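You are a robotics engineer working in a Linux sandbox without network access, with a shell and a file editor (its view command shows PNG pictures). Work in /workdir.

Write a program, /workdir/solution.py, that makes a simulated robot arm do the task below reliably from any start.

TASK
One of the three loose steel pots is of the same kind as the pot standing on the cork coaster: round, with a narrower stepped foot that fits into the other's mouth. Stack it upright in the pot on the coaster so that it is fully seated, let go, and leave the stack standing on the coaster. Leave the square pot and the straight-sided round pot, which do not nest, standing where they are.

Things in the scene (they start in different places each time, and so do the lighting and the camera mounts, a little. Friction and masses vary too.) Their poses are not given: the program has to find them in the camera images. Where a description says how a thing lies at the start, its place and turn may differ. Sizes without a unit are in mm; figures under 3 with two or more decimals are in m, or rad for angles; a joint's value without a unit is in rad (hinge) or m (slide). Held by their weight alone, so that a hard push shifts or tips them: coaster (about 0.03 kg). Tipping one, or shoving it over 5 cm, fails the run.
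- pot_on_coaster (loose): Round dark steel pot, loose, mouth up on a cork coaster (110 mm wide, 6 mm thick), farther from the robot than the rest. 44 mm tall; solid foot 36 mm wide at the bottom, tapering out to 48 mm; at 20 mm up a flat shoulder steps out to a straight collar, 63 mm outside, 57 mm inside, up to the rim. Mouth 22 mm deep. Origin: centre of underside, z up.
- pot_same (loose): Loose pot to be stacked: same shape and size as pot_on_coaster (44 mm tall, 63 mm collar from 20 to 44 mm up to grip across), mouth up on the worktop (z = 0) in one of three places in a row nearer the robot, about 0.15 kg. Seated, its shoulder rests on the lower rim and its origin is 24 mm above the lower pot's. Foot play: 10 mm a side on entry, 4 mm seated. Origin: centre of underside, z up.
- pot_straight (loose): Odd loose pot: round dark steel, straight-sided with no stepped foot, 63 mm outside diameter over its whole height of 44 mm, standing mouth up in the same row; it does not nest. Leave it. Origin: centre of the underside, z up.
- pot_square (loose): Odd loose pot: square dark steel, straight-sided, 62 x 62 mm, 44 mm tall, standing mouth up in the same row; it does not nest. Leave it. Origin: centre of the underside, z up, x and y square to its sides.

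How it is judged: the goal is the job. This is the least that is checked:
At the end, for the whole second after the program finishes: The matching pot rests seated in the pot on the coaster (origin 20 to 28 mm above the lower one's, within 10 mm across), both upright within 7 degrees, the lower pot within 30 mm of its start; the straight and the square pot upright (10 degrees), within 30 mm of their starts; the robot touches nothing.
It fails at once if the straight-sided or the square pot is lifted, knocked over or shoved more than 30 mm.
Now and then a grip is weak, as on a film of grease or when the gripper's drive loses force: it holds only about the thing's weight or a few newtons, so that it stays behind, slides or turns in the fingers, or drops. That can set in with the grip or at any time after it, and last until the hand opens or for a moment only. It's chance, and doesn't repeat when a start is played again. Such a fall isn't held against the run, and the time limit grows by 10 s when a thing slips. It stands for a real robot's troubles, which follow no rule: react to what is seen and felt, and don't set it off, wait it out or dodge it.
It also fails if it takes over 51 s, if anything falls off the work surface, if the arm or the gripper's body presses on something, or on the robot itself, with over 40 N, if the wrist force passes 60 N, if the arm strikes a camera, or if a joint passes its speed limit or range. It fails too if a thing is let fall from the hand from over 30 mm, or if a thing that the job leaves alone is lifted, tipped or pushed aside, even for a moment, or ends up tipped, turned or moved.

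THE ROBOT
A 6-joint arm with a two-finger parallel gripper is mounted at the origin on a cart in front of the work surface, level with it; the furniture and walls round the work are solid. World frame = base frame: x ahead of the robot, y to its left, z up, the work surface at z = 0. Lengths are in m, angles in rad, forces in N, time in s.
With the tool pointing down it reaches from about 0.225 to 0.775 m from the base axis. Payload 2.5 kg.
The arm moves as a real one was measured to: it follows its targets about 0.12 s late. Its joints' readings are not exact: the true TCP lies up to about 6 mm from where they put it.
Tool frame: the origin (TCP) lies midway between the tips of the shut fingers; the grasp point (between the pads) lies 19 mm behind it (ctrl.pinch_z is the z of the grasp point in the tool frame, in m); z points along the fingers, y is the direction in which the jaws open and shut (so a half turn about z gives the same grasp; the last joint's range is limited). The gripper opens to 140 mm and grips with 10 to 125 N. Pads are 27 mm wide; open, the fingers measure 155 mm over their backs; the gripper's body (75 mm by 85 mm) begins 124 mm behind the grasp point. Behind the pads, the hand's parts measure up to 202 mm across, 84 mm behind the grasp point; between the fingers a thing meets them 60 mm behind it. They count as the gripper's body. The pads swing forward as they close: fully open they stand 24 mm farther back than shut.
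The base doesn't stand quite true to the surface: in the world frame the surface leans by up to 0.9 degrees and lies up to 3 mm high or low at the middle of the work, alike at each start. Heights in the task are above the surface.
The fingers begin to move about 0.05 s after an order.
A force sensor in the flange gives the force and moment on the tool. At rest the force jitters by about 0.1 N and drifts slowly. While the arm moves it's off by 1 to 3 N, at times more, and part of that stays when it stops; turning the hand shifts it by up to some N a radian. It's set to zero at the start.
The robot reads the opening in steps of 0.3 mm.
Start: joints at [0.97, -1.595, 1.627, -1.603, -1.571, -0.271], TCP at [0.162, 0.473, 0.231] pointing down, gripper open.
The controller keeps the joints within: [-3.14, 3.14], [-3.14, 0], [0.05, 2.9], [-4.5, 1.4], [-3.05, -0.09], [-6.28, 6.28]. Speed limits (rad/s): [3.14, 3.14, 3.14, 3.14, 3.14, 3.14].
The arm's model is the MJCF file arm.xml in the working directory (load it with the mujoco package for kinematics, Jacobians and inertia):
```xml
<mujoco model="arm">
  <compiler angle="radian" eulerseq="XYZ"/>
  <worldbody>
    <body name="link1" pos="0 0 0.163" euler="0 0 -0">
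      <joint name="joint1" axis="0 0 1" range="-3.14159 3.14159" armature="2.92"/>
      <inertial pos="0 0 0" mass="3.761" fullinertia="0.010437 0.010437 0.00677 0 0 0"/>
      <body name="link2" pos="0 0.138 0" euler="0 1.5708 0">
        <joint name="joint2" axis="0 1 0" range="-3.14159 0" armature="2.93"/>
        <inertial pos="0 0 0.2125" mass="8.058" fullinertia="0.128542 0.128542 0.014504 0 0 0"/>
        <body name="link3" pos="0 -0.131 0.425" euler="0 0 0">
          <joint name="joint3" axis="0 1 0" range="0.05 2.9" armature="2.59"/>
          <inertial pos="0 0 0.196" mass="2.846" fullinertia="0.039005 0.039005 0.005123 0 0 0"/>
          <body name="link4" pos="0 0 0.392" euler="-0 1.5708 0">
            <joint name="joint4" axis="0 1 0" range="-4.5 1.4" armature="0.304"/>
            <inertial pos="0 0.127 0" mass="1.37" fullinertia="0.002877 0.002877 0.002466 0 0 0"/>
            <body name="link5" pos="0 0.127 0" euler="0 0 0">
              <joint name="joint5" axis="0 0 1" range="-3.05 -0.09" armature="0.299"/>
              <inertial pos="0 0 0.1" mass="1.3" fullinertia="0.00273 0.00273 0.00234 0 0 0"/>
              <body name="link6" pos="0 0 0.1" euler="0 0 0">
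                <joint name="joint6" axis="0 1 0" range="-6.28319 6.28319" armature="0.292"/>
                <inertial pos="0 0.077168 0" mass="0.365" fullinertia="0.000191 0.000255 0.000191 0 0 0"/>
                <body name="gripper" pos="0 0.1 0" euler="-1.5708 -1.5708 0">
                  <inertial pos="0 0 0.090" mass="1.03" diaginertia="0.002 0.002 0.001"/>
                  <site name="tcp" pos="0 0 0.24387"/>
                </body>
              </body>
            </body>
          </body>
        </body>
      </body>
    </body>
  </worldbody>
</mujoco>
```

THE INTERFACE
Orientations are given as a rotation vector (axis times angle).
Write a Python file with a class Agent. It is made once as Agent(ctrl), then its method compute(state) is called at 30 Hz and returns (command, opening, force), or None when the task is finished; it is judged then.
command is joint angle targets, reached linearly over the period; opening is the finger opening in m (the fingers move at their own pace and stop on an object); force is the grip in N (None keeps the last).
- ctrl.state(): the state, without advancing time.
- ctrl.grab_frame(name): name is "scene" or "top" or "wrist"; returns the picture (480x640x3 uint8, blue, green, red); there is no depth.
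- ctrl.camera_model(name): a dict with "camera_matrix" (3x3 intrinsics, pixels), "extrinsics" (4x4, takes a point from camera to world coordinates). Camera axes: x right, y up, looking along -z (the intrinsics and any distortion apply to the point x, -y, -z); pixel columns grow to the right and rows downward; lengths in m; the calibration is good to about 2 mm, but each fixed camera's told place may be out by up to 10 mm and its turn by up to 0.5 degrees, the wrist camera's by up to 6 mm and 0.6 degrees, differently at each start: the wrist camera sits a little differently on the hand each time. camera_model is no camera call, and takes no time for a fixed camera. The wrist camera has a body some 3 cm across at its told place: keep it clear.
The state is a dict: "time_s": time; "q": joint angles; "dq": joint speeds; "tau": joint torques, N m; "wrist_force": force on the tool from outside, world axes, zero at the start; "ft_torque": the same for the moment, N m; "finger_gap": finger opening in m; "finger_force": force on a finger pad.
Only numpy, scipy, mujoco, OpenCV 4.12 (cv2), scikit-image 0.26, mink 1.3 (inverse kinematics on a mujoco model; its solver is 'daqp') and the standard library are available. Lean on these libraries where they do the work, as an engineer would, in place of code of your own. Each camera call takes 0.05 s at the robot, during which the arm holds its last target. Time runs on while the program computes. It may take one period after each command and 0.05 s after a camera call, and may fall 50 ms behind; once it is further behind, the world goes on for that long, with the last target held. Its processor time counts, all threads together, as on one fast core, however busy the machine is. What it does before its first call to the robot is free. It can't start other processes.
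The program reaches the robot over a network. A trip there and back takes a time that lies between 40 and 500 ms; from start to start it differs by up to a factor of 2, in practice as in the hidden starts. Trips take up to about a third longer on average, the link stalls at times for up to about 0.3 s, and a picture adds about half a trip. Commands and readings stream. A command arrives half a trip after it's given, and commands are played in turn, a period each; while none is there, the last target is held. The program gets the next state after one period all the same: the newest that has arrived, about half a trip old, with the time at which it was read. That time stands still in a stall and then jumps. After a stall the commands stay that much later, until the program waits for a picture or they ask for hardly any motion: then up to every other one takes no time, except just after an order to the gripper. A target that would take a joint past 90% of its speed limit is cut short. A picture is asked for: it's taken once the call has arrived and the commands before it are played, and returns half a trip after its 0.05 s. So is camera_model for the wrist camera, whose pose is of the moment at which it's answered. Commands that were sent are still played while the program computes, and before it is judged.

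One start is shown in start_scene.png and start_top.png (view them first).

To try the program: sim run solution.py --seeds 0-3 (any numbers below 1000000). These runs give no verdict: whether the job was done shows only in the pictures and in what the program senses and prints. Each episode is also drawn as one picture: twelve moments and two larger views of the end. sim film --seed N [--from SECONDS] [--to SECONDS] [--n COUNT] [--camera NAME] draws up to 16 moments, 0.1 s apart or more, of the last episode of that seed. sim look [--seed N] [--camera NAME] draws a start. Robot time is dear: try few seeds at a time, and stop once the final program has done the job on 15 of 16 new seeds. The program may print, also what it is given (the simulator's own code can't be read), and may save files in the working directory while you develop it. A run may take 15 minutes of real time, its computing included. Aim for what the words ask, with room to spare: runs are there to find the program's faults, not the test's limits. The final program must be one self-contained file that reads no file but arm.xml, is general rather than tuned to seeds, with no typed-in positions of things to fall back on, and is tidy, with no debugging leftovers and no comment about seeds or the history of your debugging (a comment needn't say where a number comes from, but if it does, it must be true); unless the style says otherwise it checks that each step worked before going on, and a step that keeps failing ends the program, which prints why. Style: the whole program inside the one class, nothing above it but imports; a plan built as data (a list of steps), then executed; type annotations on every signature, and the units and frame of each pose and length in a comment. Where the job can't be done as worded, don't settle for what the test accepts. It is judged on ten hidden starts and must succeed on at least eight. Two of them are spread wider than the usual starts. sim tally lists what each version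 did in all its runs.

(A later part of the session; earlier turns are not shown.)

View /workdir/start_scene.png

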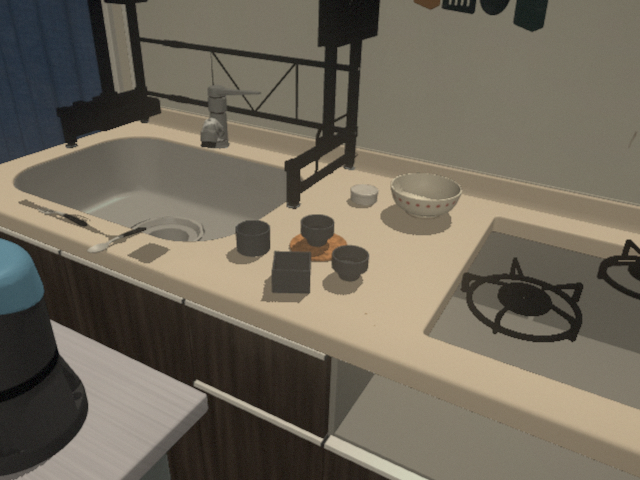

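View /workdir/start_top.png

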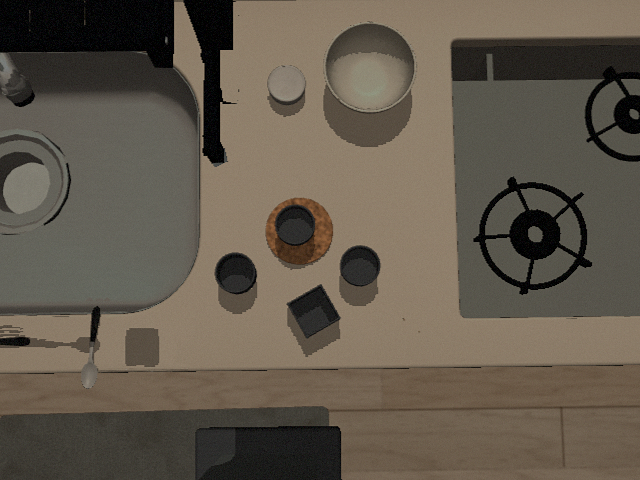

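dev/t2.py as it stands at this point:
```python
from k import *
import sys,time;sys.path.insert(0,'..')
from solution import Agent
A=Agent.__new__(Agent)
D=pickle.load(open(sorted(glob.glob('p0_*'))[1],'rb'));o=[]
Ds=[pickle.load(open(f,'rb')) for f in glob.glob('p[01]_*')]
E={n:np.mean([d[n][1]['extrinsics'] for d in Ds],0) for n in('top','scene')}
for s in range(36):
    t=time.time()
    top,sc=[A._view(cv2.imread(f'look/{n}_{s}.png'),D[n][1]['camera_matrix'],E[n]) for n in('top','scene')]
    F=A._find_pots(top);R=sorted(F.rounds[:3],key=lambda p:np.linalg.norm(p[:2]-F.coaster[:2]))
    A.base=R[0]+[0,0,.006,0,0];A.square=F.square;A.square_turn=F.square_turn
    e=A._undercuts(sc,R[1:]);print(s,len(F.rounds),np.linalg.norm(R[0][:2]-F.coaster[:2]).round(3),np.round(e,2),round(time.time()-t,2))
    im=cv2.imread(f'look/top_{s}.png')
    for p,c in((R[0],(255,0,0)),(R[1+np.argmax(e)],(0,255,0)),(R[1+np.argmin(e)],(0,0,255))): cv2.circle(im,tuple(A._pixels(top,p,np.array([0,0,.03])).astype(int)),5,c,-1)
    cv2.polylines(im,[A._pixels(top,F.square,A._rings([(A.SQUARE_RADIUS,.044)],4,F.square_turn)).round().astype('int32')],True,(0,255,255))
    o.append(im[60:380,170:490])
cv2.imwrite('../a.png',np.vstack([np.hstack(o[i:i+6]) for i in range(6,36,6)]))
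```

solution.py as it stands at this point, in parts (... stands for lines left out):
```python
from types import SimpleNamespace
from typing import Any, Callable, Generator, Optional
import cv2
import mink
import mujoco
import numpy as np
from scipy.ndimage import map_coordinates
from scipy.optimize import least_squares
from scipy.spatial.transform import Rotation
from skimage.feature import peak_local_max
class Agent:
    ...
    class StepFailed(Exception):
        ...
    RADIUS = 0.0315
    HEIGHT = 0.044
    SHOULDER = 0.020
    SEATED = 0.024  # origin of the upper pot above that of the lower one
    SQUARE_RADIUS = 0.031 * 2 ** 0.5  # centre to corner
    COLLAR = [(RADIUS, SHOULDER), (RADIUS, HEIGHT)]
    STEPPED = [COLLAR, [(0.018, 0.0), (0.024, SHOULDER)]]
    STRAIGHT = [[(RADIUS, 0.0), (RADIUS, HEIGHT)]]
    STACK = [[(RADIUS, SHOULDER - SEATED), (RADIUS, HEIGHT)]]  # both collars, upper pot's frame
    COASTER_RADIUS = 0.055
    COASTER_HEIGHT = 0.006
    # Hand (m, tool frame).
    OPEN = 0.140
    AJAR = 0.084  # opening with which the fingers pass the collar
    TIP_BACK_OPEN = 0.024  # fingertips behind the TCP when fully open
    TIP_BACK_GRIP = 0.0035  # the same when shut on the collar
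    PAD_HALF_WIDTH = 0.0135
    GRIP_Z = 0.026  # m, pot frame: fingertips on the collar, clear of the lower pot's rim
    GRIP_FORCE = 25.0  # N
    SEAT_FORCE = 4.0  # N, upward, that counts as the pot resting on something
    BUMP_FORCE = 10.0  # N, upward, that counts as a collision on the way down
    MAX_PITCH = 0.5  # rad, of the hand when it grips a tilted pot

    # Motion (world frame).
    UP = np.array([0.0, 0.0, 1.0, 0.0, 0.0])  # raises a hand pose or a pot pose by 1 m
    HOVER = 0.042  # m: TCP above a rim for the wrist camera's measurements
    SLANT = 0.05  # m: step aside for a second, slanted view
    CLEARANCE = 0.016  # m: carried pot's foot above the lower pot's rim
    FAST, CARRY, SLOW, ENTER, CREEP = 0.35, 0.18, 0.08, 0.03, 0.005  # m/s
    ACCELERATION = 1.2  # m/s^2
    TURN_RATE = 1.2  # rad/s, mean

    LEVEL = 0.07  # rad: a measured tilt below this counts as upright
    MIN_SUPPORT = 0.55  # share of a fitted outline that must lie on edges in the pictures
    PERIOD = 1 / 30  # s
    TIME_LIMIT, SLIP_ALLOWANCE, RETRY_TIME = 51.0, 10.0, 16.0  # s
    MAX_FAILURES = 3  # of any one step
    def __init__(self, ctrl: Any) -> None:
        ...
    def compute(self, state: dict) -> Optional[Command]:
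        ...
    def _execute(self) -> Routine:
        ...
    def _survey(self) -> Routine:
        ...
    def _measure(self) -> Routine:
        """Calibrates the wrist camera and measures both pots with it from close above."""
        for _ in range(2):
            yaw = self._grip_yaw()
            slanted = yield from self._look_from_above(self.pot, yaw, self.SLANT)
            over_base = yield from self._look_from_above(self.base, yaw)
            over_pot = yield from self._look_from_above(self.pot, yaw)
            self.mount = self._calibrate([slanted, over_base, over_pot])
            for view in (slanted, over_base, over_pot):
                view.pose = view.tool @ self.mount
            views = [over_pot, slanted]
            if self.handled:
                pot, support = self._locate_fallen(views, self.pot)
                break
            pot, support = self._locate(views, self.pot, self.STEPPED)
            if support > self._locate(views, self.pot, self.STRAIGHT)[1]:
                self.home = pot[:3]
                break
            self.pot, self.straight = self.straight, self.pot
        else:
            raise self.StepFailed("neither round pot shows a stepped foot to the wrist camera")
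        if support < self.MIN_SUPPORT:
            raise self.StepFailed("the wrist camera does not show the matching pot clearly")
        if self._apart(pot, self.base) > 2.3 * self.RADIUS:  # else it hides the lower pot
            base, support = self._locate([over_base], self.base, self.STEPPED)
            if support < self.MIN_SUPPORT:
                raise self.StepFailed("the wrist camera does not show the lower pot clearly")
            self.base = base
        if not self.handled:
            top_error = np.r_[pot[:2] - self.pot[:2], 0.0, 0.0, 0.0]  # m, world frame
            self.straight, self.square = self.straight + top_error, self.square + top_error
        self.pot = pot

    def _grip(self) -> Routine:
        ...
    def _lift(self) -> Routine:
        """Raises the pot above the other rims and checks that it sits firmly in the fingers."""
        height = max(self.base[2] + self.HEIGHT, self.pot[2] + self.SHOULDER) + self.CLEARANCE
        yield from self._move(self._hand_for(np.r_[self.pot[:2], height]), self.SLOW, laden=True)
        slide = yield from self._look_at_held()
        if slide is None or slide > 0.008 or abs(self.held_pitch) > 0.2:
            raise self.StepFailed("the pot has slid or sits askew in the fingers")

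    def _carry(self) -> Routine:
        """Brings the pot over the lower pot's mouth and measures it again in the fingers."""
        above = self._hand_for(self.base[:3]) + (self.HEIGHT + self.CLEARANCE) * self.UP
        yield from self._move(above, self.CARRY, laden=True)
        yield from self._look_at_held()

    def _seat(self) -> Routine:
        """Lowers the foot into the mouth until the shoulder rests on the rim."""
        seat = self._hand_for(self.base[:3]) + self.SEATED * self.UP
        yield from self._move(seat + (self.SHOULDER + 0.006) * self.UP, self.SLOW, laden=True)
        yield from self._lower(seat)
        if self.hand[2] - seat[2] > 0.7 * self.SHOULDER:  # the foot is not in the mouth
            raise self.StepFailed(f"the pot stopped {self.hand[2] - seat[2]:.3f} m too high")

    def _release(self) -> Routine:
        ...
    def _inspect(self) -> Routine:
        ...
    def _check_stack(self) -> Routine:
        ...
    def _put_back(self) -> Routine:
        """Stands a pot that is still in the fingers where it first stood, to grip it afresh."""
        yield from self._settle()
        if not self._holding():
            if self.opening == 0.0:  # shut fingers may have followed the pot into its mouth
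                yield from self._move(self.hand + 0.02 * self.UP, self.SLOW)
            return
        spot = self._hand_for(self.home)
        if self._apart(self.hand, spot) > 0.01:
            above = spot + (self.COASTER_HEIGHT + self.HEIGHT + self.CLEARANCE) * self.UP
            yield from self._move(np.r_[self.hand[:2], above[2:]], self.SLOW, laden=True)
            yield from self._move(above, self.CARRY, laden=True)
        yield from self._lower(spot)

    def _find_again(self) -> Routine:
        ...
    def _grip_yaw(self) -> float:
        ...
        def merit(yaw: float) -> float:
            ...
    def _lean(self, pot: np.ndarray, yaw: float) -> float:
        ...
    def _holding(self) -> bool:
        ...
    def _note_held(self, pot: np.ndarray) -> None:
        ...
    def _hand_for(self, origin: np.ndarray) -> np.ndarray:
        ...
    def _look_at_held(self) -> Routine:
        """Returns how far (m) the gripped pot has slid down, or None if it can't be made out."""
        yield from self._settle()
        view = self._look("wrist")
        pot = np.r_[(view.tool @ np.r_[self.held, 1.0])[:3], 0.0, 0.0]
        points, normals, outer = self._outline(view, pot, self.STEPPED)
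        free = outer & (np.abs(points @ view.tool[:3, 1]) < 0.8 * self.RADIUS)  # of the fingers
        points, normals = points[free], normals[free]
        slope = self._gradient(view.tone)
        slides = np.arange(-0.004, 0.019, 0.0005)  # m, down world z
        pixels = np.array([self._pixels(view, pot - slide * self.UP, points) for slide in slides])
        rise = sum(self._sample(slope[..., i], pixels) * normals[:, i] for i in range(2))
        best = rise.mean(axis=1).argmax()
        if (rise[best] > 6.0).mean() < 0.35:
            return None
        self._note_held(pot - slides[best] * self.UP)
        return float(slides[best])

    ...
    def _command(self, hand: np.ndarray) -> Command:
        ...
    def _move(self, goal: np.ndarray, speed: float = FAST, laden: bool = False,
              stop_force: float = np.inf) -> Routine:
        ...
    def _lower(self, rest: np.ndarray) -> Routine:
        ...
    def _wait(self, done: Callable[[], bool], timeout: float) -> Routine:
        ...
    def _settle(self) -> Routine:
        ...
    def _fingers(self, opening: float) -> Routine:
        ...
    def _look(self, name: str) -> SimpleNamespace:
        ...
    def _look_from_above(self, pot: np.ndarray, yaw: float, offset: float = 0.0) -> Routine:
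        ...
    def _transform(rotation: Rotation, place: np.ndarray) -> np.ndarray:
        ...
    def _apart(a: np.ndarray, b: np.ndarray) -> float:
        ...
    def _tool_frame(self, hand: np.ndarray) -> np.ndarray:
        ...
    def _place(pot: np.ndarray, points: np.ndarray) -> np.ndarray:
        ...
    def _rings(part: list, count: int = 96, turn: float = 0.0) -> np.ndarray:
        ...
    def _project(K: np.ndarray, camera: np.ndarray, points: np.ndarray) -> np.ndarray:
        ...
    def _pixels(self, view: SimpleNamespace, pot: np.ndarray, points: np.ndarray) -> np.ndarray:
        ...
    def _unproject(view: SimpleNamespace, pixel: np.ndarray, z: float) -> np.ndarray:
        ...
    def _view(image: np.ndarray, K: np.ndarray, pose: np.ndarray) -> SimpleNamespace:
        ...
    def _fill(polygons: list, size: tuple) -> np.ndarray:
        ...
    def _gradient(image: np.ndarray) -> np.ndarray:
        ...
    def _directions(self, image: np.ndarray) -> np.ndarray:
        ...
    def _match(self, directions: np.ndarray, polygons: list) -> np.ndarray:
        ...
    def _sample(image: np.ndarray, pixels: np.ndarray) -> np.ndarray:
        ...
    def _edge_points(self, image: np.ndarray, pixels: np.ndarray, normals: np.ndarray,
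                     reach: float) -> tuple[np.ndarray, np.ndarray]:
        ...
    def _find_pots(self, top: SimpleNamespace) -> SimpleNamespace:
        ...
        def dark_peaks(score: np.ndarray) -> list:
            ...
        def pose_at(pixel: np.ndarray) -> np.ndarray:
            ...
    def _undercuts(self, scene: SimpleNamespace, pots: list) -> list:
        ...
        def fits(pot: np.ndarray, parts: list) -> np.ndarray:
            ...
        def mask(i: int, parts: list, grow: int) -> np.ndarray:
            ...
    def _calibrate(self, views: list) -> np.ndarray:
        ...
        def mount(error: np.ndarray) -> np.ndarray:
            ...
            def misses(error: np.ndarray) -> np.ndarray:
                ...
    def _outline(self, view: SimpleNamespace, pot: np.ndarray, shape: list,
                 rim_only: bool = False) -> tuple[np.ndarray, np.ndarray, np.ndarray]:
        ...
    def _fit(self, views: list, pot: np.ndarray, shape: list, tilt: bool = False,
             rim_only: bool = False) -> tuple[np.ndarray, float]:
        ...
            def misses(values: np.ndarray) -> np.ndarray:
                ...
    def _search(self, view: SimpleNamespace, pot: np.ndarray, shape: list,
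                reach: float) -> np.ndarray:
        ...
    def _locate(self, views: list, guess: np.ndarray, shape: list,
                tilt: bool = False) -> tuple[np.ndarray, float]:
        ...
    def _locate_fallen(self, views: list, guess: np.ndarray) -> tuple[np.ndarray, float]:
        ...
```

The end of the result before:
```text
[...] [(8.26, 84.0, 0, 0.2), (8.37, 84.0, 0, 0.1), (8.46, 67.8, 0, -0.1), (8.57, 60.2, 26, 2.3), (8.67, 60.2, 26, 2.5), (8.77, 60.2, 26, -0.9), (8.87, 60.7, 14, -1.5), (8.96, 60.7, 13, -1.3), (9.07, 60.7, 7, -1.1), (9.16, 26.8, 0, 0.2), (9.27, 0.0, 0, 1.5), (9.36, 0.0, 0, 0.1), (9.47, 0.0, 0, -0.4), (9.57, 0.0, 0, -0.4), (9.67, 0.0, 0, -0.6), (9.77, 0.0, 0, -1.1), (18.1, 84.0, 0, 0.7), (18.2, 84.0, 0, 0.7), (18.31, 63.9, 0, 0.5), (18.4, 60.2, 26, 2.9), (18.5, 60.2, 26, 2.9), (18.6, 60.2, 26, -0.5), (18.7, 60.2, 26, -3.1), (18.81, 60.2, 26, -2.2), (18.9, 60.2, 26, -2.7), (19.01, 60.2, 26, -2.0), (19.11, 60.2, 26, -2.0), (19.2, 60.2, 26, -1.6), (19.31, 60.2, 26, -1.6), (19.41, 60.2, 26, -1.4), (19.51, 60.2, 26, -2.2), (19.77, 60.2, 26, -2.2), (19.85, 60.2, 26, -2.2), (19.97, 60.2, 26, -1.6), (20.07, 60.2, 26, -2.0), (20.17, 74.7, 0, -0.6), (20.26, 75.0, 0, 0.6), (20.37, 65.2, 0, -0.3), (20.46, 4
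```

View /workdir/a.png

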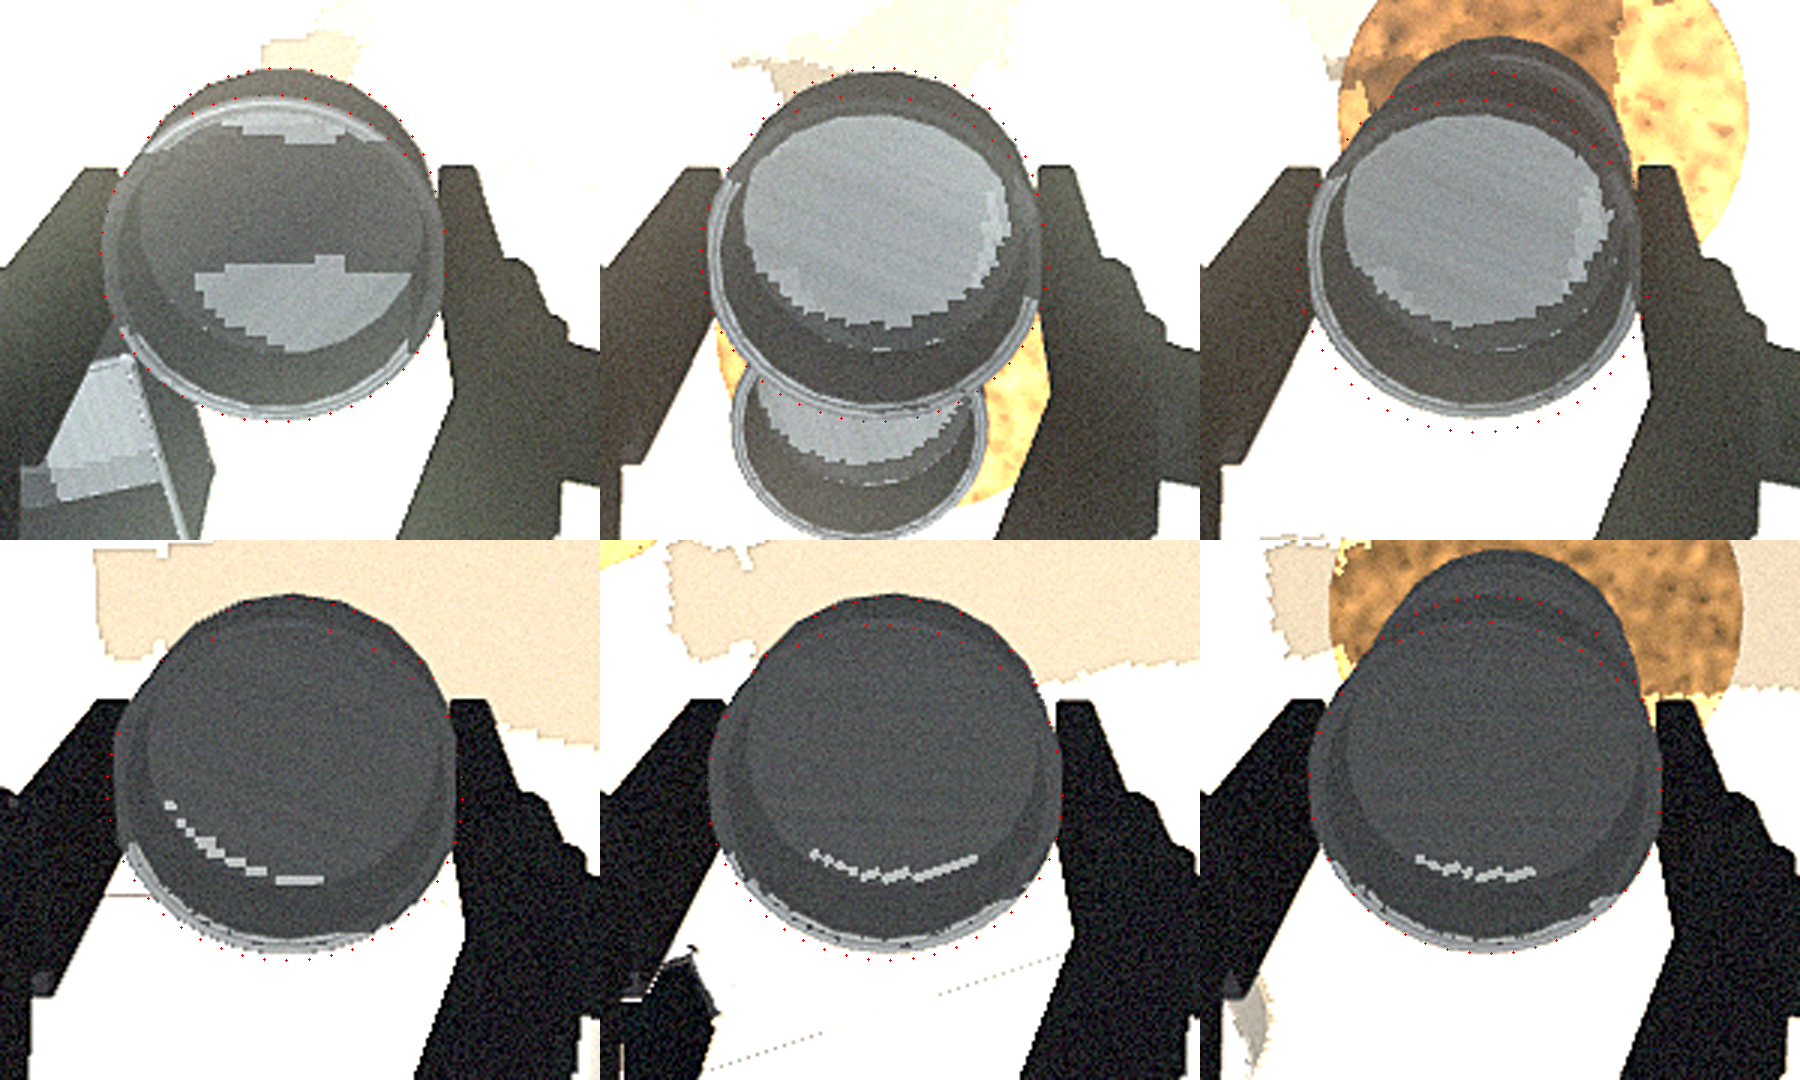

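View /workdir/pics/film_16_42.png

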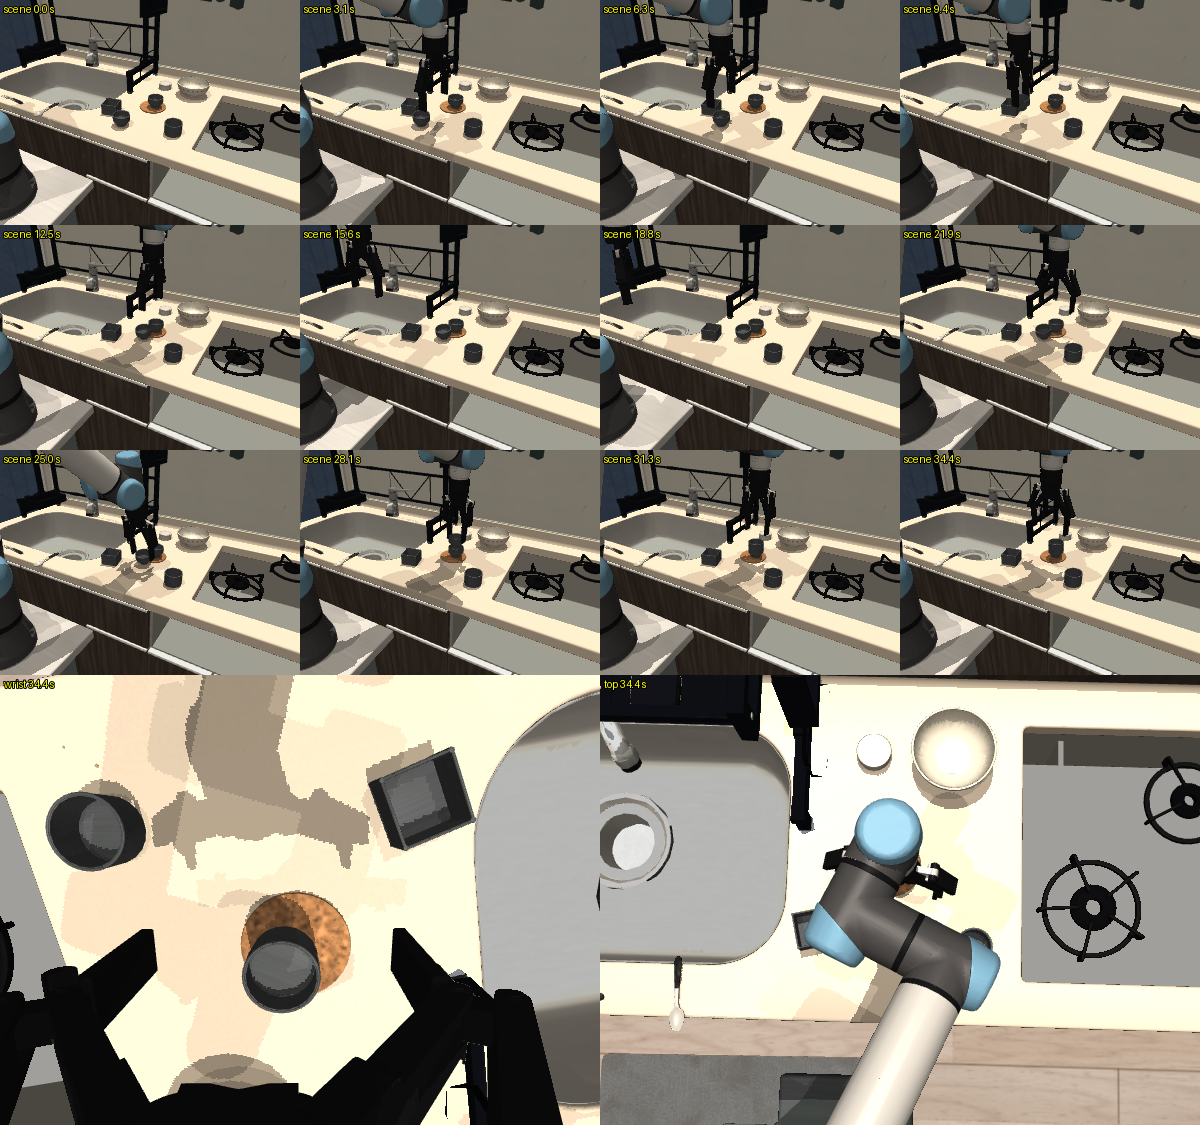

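```bash
cd /workdir; python - <<'E'
s=open('solution.py').read()
def rep(a,b):
    global s
    assert s.count(a)==1,a
    s=s.replace(a,b)
rep("        if (rise[best] > 6.0).mean() < 0.35:\n","""        # The far rim tells the height, and it is lost against a dark thing behind it.
        if (rise[best, points[:, 2] == self.HEIGHT] > 6.0).sum() < 0.2 * len(points):
""")
rep("if slide is None or slide > 0.008 or abs","if (slide is not None and slide > 0.008) or abs")
rep("        yield from self._lower(spot)\n","        yield from self._look_at_held()\n        yield from self._lower(self._hand_for(self.home))\n")
rep("GRIP_FORCE = 25.0","GRIP_FORCE = 20.0")
rep("0.08, 0.03, 0.005","0.08, 0.02, 0.005")
rep('''        if self._apart(pot, self.base) > 2.3''','''        if pot[2] < -0.012:
            raise self.StepFailed("the matching pot seems to lie upside down or off the worktop")
        if any(self._apart(pot, other) < self.RADIUS and pot[2] < other[2] + self.SEATED / 2
               for other in (self.base, self.straight, self.square)):
            raise self.StepFailed("the pot under the hand is one of those to be left alone")
        if self._apart(pot, self.base) > 2.3''')
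rep("        yield from self._move(seat + (self.SHOULDER + 0.006) * self.UP, self.SLOW, laden=True)\n","")
open('solution.py','w').write(s)
E
awk 'length>100{print FILENAME": "FNR}' solution.py; sed -n 1,400p solution.py
```

```bash
cd /workdir; for s in $(seq 50 109); do for c in scene top; do f=$(sim look --seed $s --camera $c | cut -d' ' -f2); mv $f dev/look/${c}_$s.png; done; done; cd dev; sed -e 's/for s in range(36)/for s in range(50,110)/; s/range(6,36,6)/range(0,60,10)/; s/o\[i:i+6\]/o[i:i+10]/; s/o.append(im\[60:380,170:490\])/o.append(cv2.resize(im[60:380,170:490],(200,200),interpolation=3))/' t2.py > t5.py; python t5.py | cut -d' ' -f1,3- | paste - - -
```

View /workdir/a.png

```text
solution.py: 317
solution.py: 531
solution.py: 633
solution.py: 689
from types import SimpleNamespace
from typing import Any, Callable, Generator, Optional

import cv2
import mink
import mujoco
import numpy as np
from scipy.ndimage import map_coordinates
from scipy.optimize import least_squares
from scipy.spatial.transform import Rotation
from skimage.feature import peak_local_max


class Agent:
    """Stacks the pot with the stepped foot in its twin on the coaster.

    Lengths are in m, angles in rad, forces in N, times in s and image points in px (column,
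    row). Frames: world (the arm's base), tool (origin at the TCP, z along the fingers, y across
    the jaws) and pot (origin at the centre of the underside, z toward the mouth).
      hand pose: [x, y, z, yaw, pitch], world frame: the TCP, the heading of the tool's x axis
                 and the turn about the jaw axis away from pointing down.
      pot pose:  [x, y, z, rx, ry]: the origin, and the tilt as a rotation vector, world frame.
      view:      a picture with its intrinsics K and its 4x4 camera-to-world pose.
    """

    Command = tuple[np.ndarray, float, float]
    Routine = Generator[Command, None, Any]

    class StepFailed(Exception):
        """A step's check found that it had not worked."""

    # Pots (m, pot frame). A shape is a list of convex parts, each spanned by (radius, z) rings.
    RADIUS = 0.0315
    HEIGHT = 0.044
    SHOULDER = 0.020
    SEATED = 0.024  # origin of the upper pot above that of the lower one
    SQUARE_RADIUS = 0.031 * 2 ** 0.5  # centre to corner
    COLLAR = [(RADIUS, SHOULDER), (RADIUS, HEIGHT)]
    STEPPED = [COLLAR, [(0.018, 0.0), (0.024, SHOULDER)]]
    STRAIGHT = [[(RADIUS, 0.0), (RADIUS, HEIGHT)]]
    STACK = [[(RADIUS, SHOULDER - SEATED), (RADIUS, HEIGHT)]]  # both collars, upper pot's frame
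    COASTER_RADIUS = 0.055
    COASTER_HEIGHT = 0.006

    # Hand (m, tool frame).
    OPEN = 0.140
    AJAR = 0.084  # opening with which the fingers pass the collar
    TIP_BACK_OPEN = 0.024  # fingertips behind the TCP when fully open
    TIP_BACK_GRIP = 0.0035  # the same when shut on the collar
    PAD_HALF_WIDTH = 0.0135
    GRIP_Z = 0.026  # m, pot frame: fingertips on the collar, clear of the lower pot's rim
    GRIP_FORCE = 20.0  # N
    SEAT_FORCE = 4.0  # N, upward, that counts as the pot resting on something
    BUMP_FORCE = 10.0  # N, upward, that counts as a collision on the way down
    MAX_PITCH = 0.5  # rad, of the hand when it grips a tilted pot

    # Motion (world frame).
    UP = np.array([0.0, 0.0, 1.0, 0.0, 0.0])  # raises a hand pose or a pot pose by 1 m
    HOVER = 0.042  # m: TCP above a rim for the wrist camera's measurements
    SLANT = 0.05  # m: step aside for a second, slanted view
    CLEARANCE = 0.016  # m: carried pot's foot above the lower pot's rim
    FAST, CARRY, SLOW, ENTER, CREEP = 0.35, 0.18, 0.08, 0.02, 0.005  # m/s
    ACCELERATION = 1.2  # m/s^2
    TURN_RATE = 1.2  # rad/s, mean

    LEVEL = 0.07  # rad: a measured tilt below this counts as upright
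    MIN_SUPPORT = 0.55  # share of a fitted outline that must lie on edges in the pictures
    PERIOD = 1 / 30  # s
    TIME_LIMIT, SLIP_ALLOWANCE, RETRY_TIME = 51.0, 10.0, 16.0  # s
    MAX_FAILURES = 3  # of any one step

    def __init__(self, ctrl: Any) -> None:
        cv2.setNumThreads(1)
        self.ctrl = ctrl
        self.arm = mink.Configuration(mujoco.MjModel.from_xml_path("arm.xml"))
        self.reach = mink.FrameTask("tcp", "site", position_cost=1.0, orientation_cost=1.0)

        # The plan: (name, step). After a failed step the recovery runs, then the stacking anew.
        self.survey = [("find the pots", self._survey)]
        self.stacking = [
            ("measure both pots", self._measure),
            ("grip the collar", self._grip),
            ("lift the pot", self._lift),
            ("carry it over the coaster", self._carry),
            ("seat it", self._seat),
            ("let go", self._release),
            ("check the stack", self._check_stack),
        ]
        self.recovery = [
            ("put the pot back", self._put_back),
            ("free the hand", self._release),
            ("see whether the pot is in place", self._inspect),
            ("find the pot again", self._find_again),
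        ]
        self.program = self._execute()

        self.state: dict = {}
        self.hand = self.parked = np.zeros(5)  # hand poses: commanded, and out of the cameras' way
        self.opening = self.OPEN  # m, commanded
        self.wrist_K = np.eye(3)  # px
        self.mount = self.told_mount = np.eye(4)  # wrist camera to tool frame, m
        self.first_top: Optional[SimpleNamespace] = None  # view before anything was moved
        self.pot = self.base = self.straight = self.square = np.zeros(5)  # pot poses
        self.square_turn = 0.0  # rad about world z, to a corner
        self.home = np.zeros(3)  # m, world frame: the free spot where the matching pot stood
        self.handled = False  # whether the matching pot has been touched yet
        self.held = np.zeros(3)  # m, tool frame: origin of the gripped pot
        self.held_pitch = 0.0  # rad: the hand's pitch at which the gripped pot is upright
        self.stacked = False
        self.deadline = self.TIME_LIMIT  # s

    def compute(self, state: dict) -> Optional[Command]:
        """One period's joint targets (rad), opening (m) and grip (N), or None at the end."""
        self.state = state
        return next(self.program, None)

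    def _execute(self) -> Routine:
        """Runs the plan until the stack stands or a step keeps failing."""
        self.arm.update(self.state["q"])
        tool = self.arm.get_transform_frame_to_world("tcp", "site").as_matrix()
        self.hand = self.parked = np.r_[tool[:3, 3], np.arctan2(tool[1, 0], tool[0, 0]), 0.0]
        wrist = self.ctrl.camera_model("wrist")
        self.wrist_K = wrist["camera_matrix"]
        self.mount = self.told_mount = np.linalg.inv(tool) @ wrist["extrinsics"]

        plan, failures = self.survey + self.stacking, []
        while not self.stacked:
            name, step = plan.pop(0)
            try:
                yield from step()
            except self.StepFailed as reason:
                failures.append(name)
                print(f"{self.state['time_s']:.1f} s: step '{name}' failed: {reason}")
                if failures.count(name) == self.MAX_FAILURES:
                    print(f"Giving up: step '{name}' keeps failing.")
                    return
                if self.state["time_s"] + self.RETRY_TIME > self.deadline:
                    print("Giving up: there is no time for another try.")
                    return
                plan = (self.recovery if self.handled else self.survey) + self.stacking
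        print(f"{self.state['time_s']:.1f} s: the pot is seated in the pot on the coaster.")

    # ------------------------------------------------------------------ steps

    def _survey(self) -> Routine:
        """Finds the four pots from above and tells the two loose round ones apart from the side."""
        yield from self._move(self.parked)
        self.first_top, scene = self._look("top"), self._look("scene")
        seen = self._find_pots(self.first_top)
        rounds = sorted(seen.rounds[:3], key=lambda pot: self._apart(pot, seen.coaster))
        if len(rounds) < 3 or self._apart(rounds[0], seen.coaster) > self.COASTER_RADIUS:
            raise self.StepFailed("the top camera does not show three round pots, one on cork")
        self.base = rounds[0] + self.COASTER_HEIGHT * self.UP
        self.square, self.square_turn = seen.square, seen.square_turn
        evidence = self._undercuts(scene, rounds[1:])
        self.straight, self.pot = (rounds[1 + i] for i in np.argsort(evidence))

    def _measure(self) -> Routine:
        """Calibrates the wrist camera and measures both pots with it from close above."""
        for _ in range(2):
            yaw = self._grip_yaw()
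            slanted = yield from self._look_from_above(self.pot, yaw, self.SLANT)
            over_base = yield from self._look_from_above(self.base, yaw)
            over_pot = yield from self._look_from_above(self.pot, yaw)
            self.mount = self._calibrate([slanted, over_base, over_pot])
            for view in (slanted, over_base, over_pot):
                view.pose = view.tool @ self.mount
            views = [over_pot, slanted]
            if self.handled:
                pot, support = self._locate_fallen(views, self.pot)
                break
            pot, support = self._locate(views, self.pot, self.STEPPED)
            if support > self._locate(views, self.pot, self.STRAIGHT)[1]:
                self.home = pot[:3]
                break
            self.pot, self.straight = self.straight, self.pot
        else:
            raise self.StepFailed("neither round pot shows a stepped foot to the wrist camera")
        if support < self.MIN_SUPPORT:
            raise self.StepFailed("the wrist camera does not show the matching pot clearly")
        if pot[2] < -0.012:
            raise self.StepFailed("the matching pot seems to lie upside down or off the worktop")
        if any(self._apart(pot, other) < self.RADIUS and pot[2] < other[2] + self.SEATED / 2
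               for other in (self.base, self.straight, self.square)):
            raise self.StepFailed("the pot under the hand is one of those to be left alone")
        if self._apart(pot, self.base) > 2.3 * self.RADIUS:  # else it hides the lower pot
            base, support = self._locate([over_base], self.base, self.STEPPED)
            if support < self.MIN_SUPPORT:
                raise self.StepFailed("the wrist camera does not show the lower pot clearly")
            self.base = base
        if not self.handled:
            top_error = np.r_[pot[:2] - self.pot[:2], 0.0, 0.0, 0.0]  # m, world frame
            self.straight, self.square = self.straight + top_error, self.square + top_error
        self.pot = pot

    def _grip(self) -> Routine:
        """Lowers the fingers beside the collar and shuts them on it."""
        yaw = self._grip_yaw()
        lean = self._lean(self.pot, yaw)
        pitch = np.clip(lean, -self.MAX_PITCH, self.MAX_PITCH)
        tips = self.GRIP_Z + self.PAD_HALF_WIDTH * abs(np.sin(lean - pitch))  # m, pot frame
        grip = np.r_[self._place(self.pot, np.array([0.0, 0.0, tips])), yaw, pitch]
        forward = np.r_[self._tool_frame(grip)[:3, 2], 0.0, 0.0]
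        grip += self.TIP_BACK_GRIP * forward
        self.opening = self.AJAR
        yield from self._move(grip - 0.05 * forward)
        yield from self._fingers(self.AJAR)
        self.handled = True
        if (yield from self._move(grip, self.SLOW / 2, stop_force=self.BUMP_FORCE)):
            raise self.StepFailed("the fingers met something on the way down")
        yield from self._settle()
        yield from self._fingers(0.0)
        self._note_held(self.pot)
        if not self._holding():
            raise self.StepFailed(f"the fingers stopped {self.state['finger_gap']:.3f} m apart")

    def _lift(self) -> Routine:
        """Raises the pot above the other rims and checks that it sits firmly in the fingers."""
        height = max(self.base[2] + self.HEIGHT, self.pot[2] + self.SHOULDER) + self.CLEARANCE
        yield from self._move(self._hand_for(np.r_[self.pot[:2], height]), self.SLOW, laden=True)
        slide = yield from self._look_at_held()
        if (slide is not None and slide > 0.008) or abs(self.held_pitch) > 0.2:
            raise self.StepFailed("the pot has slid or sits askew in the fingers")

    def _carry(self) -> Routine:
        """Brings the pot over the lower pot's mouth and measures it again in the fingers."""
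        above = self._hand_for(self.base[:3]) + (self.HEIGHT + self.CLEARANCE) * self.UP
        yield from self._move(above, self.CARRY, laden=True)
        yield from self._look_at_held()

    def _seat(self) -> Routine:
        """Lowers the foot into the mouth until the shoulder rests on the rim."""
        seat = self._hand_for(self.base[:3]) + self.SEATED * self.UP
        yield from self._lower(seat)
        if self.hand[2] - seat[2] > 0.7 * self.SHOULDER:  # the foot is not in the mouth
            raise self.StepFailed(f"the pot stopped {self.hand[2] - seat[2]:.3f} m too high")

    def _release(self) -> Routine:
        """Opens the fingers and withdraws upward."""
        yield from self._fingers(max(self.AJAR, self.state["finger_gap"]))
        if self.state["finger_gap"] < self.AJAR - 0.005:
            raise self.StepFailed("the fingers did not open")
        clear = self.base[2] + self.SEATED + self.HEIGHT + self.HOVER  # m, world z
        yield from self._move(np.r_[self.hand[:2], max(clear, self.hand[2]), self.hand[3:]],
                              self.SLOW)
        yield from self._fingers(self.OPEN)

    def _inspect(self) -> Routine:
        """Looks whether a level rim stands at the seated height over the lower pot."""
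        if self._apart(self.hand, self.base) > 2 * self.RADIUS:
            return
        seated = self.base + self.SEATED * self.UP
        views = []
        for offset in (0.0, self.SLANT):
            views.append((yield from self._look_from_above(seated, self.hand[3], offset)))
        pot = self._search(views[0], seated, self.STACK, 0.015)
        pot, support = self._fit(views, pot, self.STACK, rim_only=True)
        self.stacked = (support > self.MIN_SUPPORT and self._apart(pot, seated) < 0.012
                        and abs(pot[2] - seated[2]) < 0.005)

    def _check_stack(self) -> Routine:
        """Fails unless the stack stands."""
        yield from self._inspect()
        if not self.stacked:
            raise self.StepFailed("the wrist camera does not show the pot seated")

    def _put_back(self) -> Routine:
        """Stands a pot that is still in the fingers where it first stood, to grip it afresh."""
        yield from self._settle()
        if not self._holding():
            if self.opening == 0.0:  # shut fingers may have followed the pot into its mouth
                yield from self._move(self.hand + 0.02 * self.UP, self.SLOW)
            return
        spot = self._hand_for(self.home)
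        if self._apart(self.hand, spot) > 0.01:
            above = spot + (self.COASTER_HEIGHT + self.HEIGHT + self.CLEARANCE) * self.UP
            yield from self._move(np.r_[self.hand[:2], above[2:]], self.SLOW, laden=True)
            yield from self._move(above, self.CARRY, laden=True)
        yield from self._look_at_held()
        yield from self._lower(self._hand_for(self.home))

    def _find_again(self) -> Routine:
        """Finds the matching pot under the hand, or else where the top view is newly dark."""
        lost_at = self.hand
        if self._apart(lost_at, self.home) < self.RADIUS:
            guess = np.r_[self.home, 0.0, 0.0]
            view = yield from self._look_from_above(guess, self.hand[3])
            self.pot, support = self._locate([view], guess, self.STEPPED)
            if support > 0.8:
                return
        yield from self._move(self.parked)
        yield from self._settle()
        top = self._look("top")
        for pot in self._find_pots(top).rounds:
            pixels = self._pixels(top, pot, self._rings([(self.RADIUS / 2, self.HEIGHT)]))
            now, before = (np.median(self._sample(v.tone, pixels)) for v in (top, self.first_top))
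            if now < 0.8 * before or self._apart(pot, self.home) < 1.5 * self.RADIUS:
                self.pot = pot
                return
        under = min(self.base, self.straight, self.square, key=lambda p: self._apart(p, lost_at))
        if self._apart(under, lost_at) > 3 * self.RADIUS:
            raise self.StepFailed("the top camera does not show the matching pot")
        self.pot = under + self.SEATED * self.UP  # it can only be lying in that pot's mouth

    # ------------------------------------------------------------------ grip

    def _grip_yaw(self) -> float:
        """The hand's yaw (rad, world frame) that keeps the fingers clear of the other pots."""
        yaws = np.radians(np.arange(-210, -29, 5))  # wrist camera turned away from the dish rack
        if np.hypot(*self.pot[3:]) > self.LEVEL:
            return max(yaws, key=lambda yaw: abs(self._lean(self.pot, yaw)))
        fingers = np.array([[x, side * y, 0.0] for side in (-1, 1)  # m, tool frame
                            for x in (-self.PAD_HALF_WIDTH, 0.0, self.PAD_HALF_WIDTH)
                            for y in (self.RADIUS, self.AJAR / 2 + 0.010)])
        rim = self._rings([(self.RADIUS, 0.0)], 24)
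        corners = self._rings([(self.SQUARE_RADIUS, 0.0)], 4, self.square_turn)
        others = [(1000 * self._place(pot, outline)[:, :2]).astype(np.float32) for pot, outline  # mm
                  in ((self.base, rim), (self.straight, rim), (self.square, corners))]

        def merit(yaw: float) -> float:
            """Clearance (mm) up to an ample 25, less a little for turning the wrist far."""
            points = 1000 * (Rotation.from_euler("z", yaw).apply(fingers)[:, :2] + self.pot[:2])
            clearance = min(-cv2.pointPolygonTest(other, tuple(point), True)
                            for other in others for point in points)
            return min(clearance, 25.0) - abs(yaw + np.pi / 2)

        return max(yaws, key=merit)

    def _lean(self, pot: np.ndarray, yaw: float) -> float:
        """A pot's tilt (rad) toward the heading yaw; 0 for a pot that is as good as upright."""
        if np.hypot(*pot[3:]) <= self.LEVEL:
            return 0.0
        return float(pot[3:] @ [-np.sin(yaw), np.cos(yaw)])

    def _holding(self) -> bool:
        """Whether the shut fingers stand as far apart as the collar is wide."""
        return self.opening == 0.0 and abs(self.state["finger_gap"] - 2 * self.RADIUS) < 0.008

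    def _note_held(self, pot: np.ndarray) -> None:
        """Records how a pot with this pose lies in the hand."""
        tool = self._tool_frame(self.hand)
        self.held = (pot[:3] - tool[:3, 3]) @ tool[:3, :3]
        self.held_pitch = self.hand[4] - self._lean(pot, self.hand[3])

    def _hand_for(self, origin: np.ndarray) -> np.ndarray:
        """Hand pose that holds the gripped pot upright with its origin here (m, world frame)."""
        hand = np.r_[origin, self.hand[3], self.held_pitch]
        hand[:3] -= self._tool_frame(hand)[:3, :3] @ self.held
        return hand

    def _look_at_held(self) -> Routine:
        """Returns how far (m) the gripped pot has slid down, or None if it can't be made out."""
        yield from self._settle()
        view = self._look("wrist")
        pot = np.r_[(view.tool @ np.r_[self.held, 1.0])[:3], 0.0, 0.0]
        points, normals, outer = self._outline(view, pot, self.STEPPED)
        free = outer & (np.abs(points @ view.tool[:3, 1]) < 0.8 * self.RADIUS)  # of the fingers
        points, normals = points[free], normals[free]
        slope = self._gradient(view.tone)
        slides = np.arange(-0.004, 0.019, 0.0005)  # m, down world z
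        pixels = np.array([self._pixels(view, pot - slide * self.UP, points) for slide in slides])
        rise = sum(self._sample(slope[..., i], pixels) * normals[:, i] for i in range(2))
        best = rise.mean(axis=1).argmax()
        # The far rim tells the height, and it is lost against a dark thing behind it.
        if (rise[best, points[:, 2] == self.HEIGHT] > 6.0).sum() < 0.2 * len(points):
            return None
        self._note_held(pot - slides[best] * self.UP)
        return float(slides[best])

    # ------------------------------------------------------------------ motion

    def _command(self, hand: np.ndarray) -> Command:
        """This period's command for a hand pose close to the last one."""
        self.hand = hand
        self.reach.set_target(mink.SE3.from_matrix(self._tool_frame(hand)))
        for _ in range(3):
            step = mink.solve_ik(self.arm, [self.reach], 1.0, "daqp", damping=1e-6)
            self.arm.integrate_inplace(step, 1.0)
        return self.arm.q.copy(), self.opening, self.GRIP_FORCE

    def _move(self, goal: np.ndarray, speed: float = FAST, laden: bool = False,
              stop_force: float = np.inf) -> Routine:
        """Moves smoothly and straight to a hand pose at a mean speed (m/s).

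        Returns True if it was cut short by an upward force of stop_force (N).
        """
        start, way = self.hand, goal - self.hand
        swing = np.arctan2(goal[1], goal[0]) - np.arctan2(start[1], start[0])  # rad, of the base
        distance = np.linalg.norm(way[:3])
        duration = max(distance / speed, np.sqrt(5.8 * distance / self.ACCELERATION),
                       abs(way[3] - swing) / self.TURN_RATE, 3 * abs(way[4]) / self.TURN_RATE,
                       0.6 * np.sqrt(abs(way[3])))
        free_force = self.state["wrist_force"][2]
        for u in np.linspace(0.0, 1.0, int(duration / self.PERIOD) + 2)[1:]:
            yield self._command(start + way * u ** 3 * (10 - 15 * u + 6 * u ** 2))
            if laden and not self._holding():
                self.deadline = self.TIME_LIMIT + self.SLIP_ALLOWANCE
                raise self.StepFailed("the pot slipped out of the fingers")
            if self.state["wrist_force"][2] - free_force > stop_force:
                # The target has run ahead of the arm: take it back to where the arm was stopped.
```

```text
50 0.016 [ 0.89 -0.63] 0.55	51 0.011 [ 0.91 -0.93] 0.53	52 0.01 [-0.88  0.94] 0.52
53 0.011 [ 0.89 -0.81] 0.52	54 0.002 [ 0.91 -0.9 ] 0.5	55 0.005 [ 0.92 -0.79] 0.5
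56 0.011 [ 0.92 -0.68] 0.52	57 0.009 [ 0.89 -0.92] 0.51	58 0.01 [ 0.91 -0.89] 0.52
59 0.005 [-0.79  0.89] 0.52	60 0.011 [ 0.92 -0.84] 0.5	61 0.008 [ 0.9  -0.89] 0.54
62 0.009 [-0.9   0.93] 0.52	63 0.006 [ 0.92 -0.93] 0.53	64 0.009 [ 0.9  -0.87] 0.53
65 0.015 [-0.9   0.77] 0.54	66 0.006 [ 0.89 -0.82] 0.55	67 0.009 [ 0.94 -0.93] 0.55
68 0.005 [ 0.91 -0.13] 0.55	69 0.011 [ 0.9 -0.9] 0.56	70 0.014 [-0.92  0.91] 0.56
71 0.007 [-0.89  0.92] 0.58	72 0.009 [-0.93  0.91] 0.54	73 0.006 [ 0.93 -0.91] 0.56
74 0.007 [ 0.89 -0.9 ] 0.56	75 0.011 [0.88 0.01] 0.55	76 0.002 [-0.91  0.86] 0.53
77 0.006 [-0.9   0.94] 0.55	78 0.009 [ 0.83 -0.55] 0.52	79 0.013 [ 0.86 -0.82] 0.53
80 0.01 [-0.92  0.89] 0.56	81 0.006 [ 0.78 -0.89] 0.52	82 0.012 [ 0.89 -0.93] 0.54
83 0.005 [-0.9   0.88] 0.55	84 0.01 [-0.72  0.91] 0.56	85 0.011 [-0.77  0.9 ] 0.54
86 0.002 [ 0.85 -0.91] 0.53	87 0.001 [ 0.88 -0.91] 0.53	88 0.006 [ 0.9  -0.76] 0.53
89 0.01 [ 0.85 -0.81] 0.53	90 0.006 [-0.92  0.91] 0.55	91 0.009 [ 0.91 -0.91] 0.54
92 0.002 [ 0.86 -0.79] 0.59	93 0.005 [ 0.9 -0.9] 0.59	94 0.01 [ 0.84 -0.86] 0.56
95 0.009 [ 0.91 -0.86] 0.54	96 0.009 [-0.9   0.87] 0.56	97 0.005 [ 0.91 -0.89] 0.63
98 0.011 [ 0.89 -0.81] 0.58	99 0.009 [ 0.88 -0.88] 0.53	100 0.014 [-0.9   0.92] 0.53
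101 0.01 [-0.86  0.89] 0.61	102 0.006 [-0.9   0.89] 0.61	103 0.011 [-0.72  0.92] 0.56
104 0.009 [-0.85  0.95] 0.51	105 0.01 [-0.82  0.94] 0.56	106 0.011 [-0.92  0.89] 0.62
107 0.009 [-0.85  0.78] 0.58	108 0.012 [-0.87  0.85] 0.56	109 0.004 [-0.88  0.94] 0.52
```

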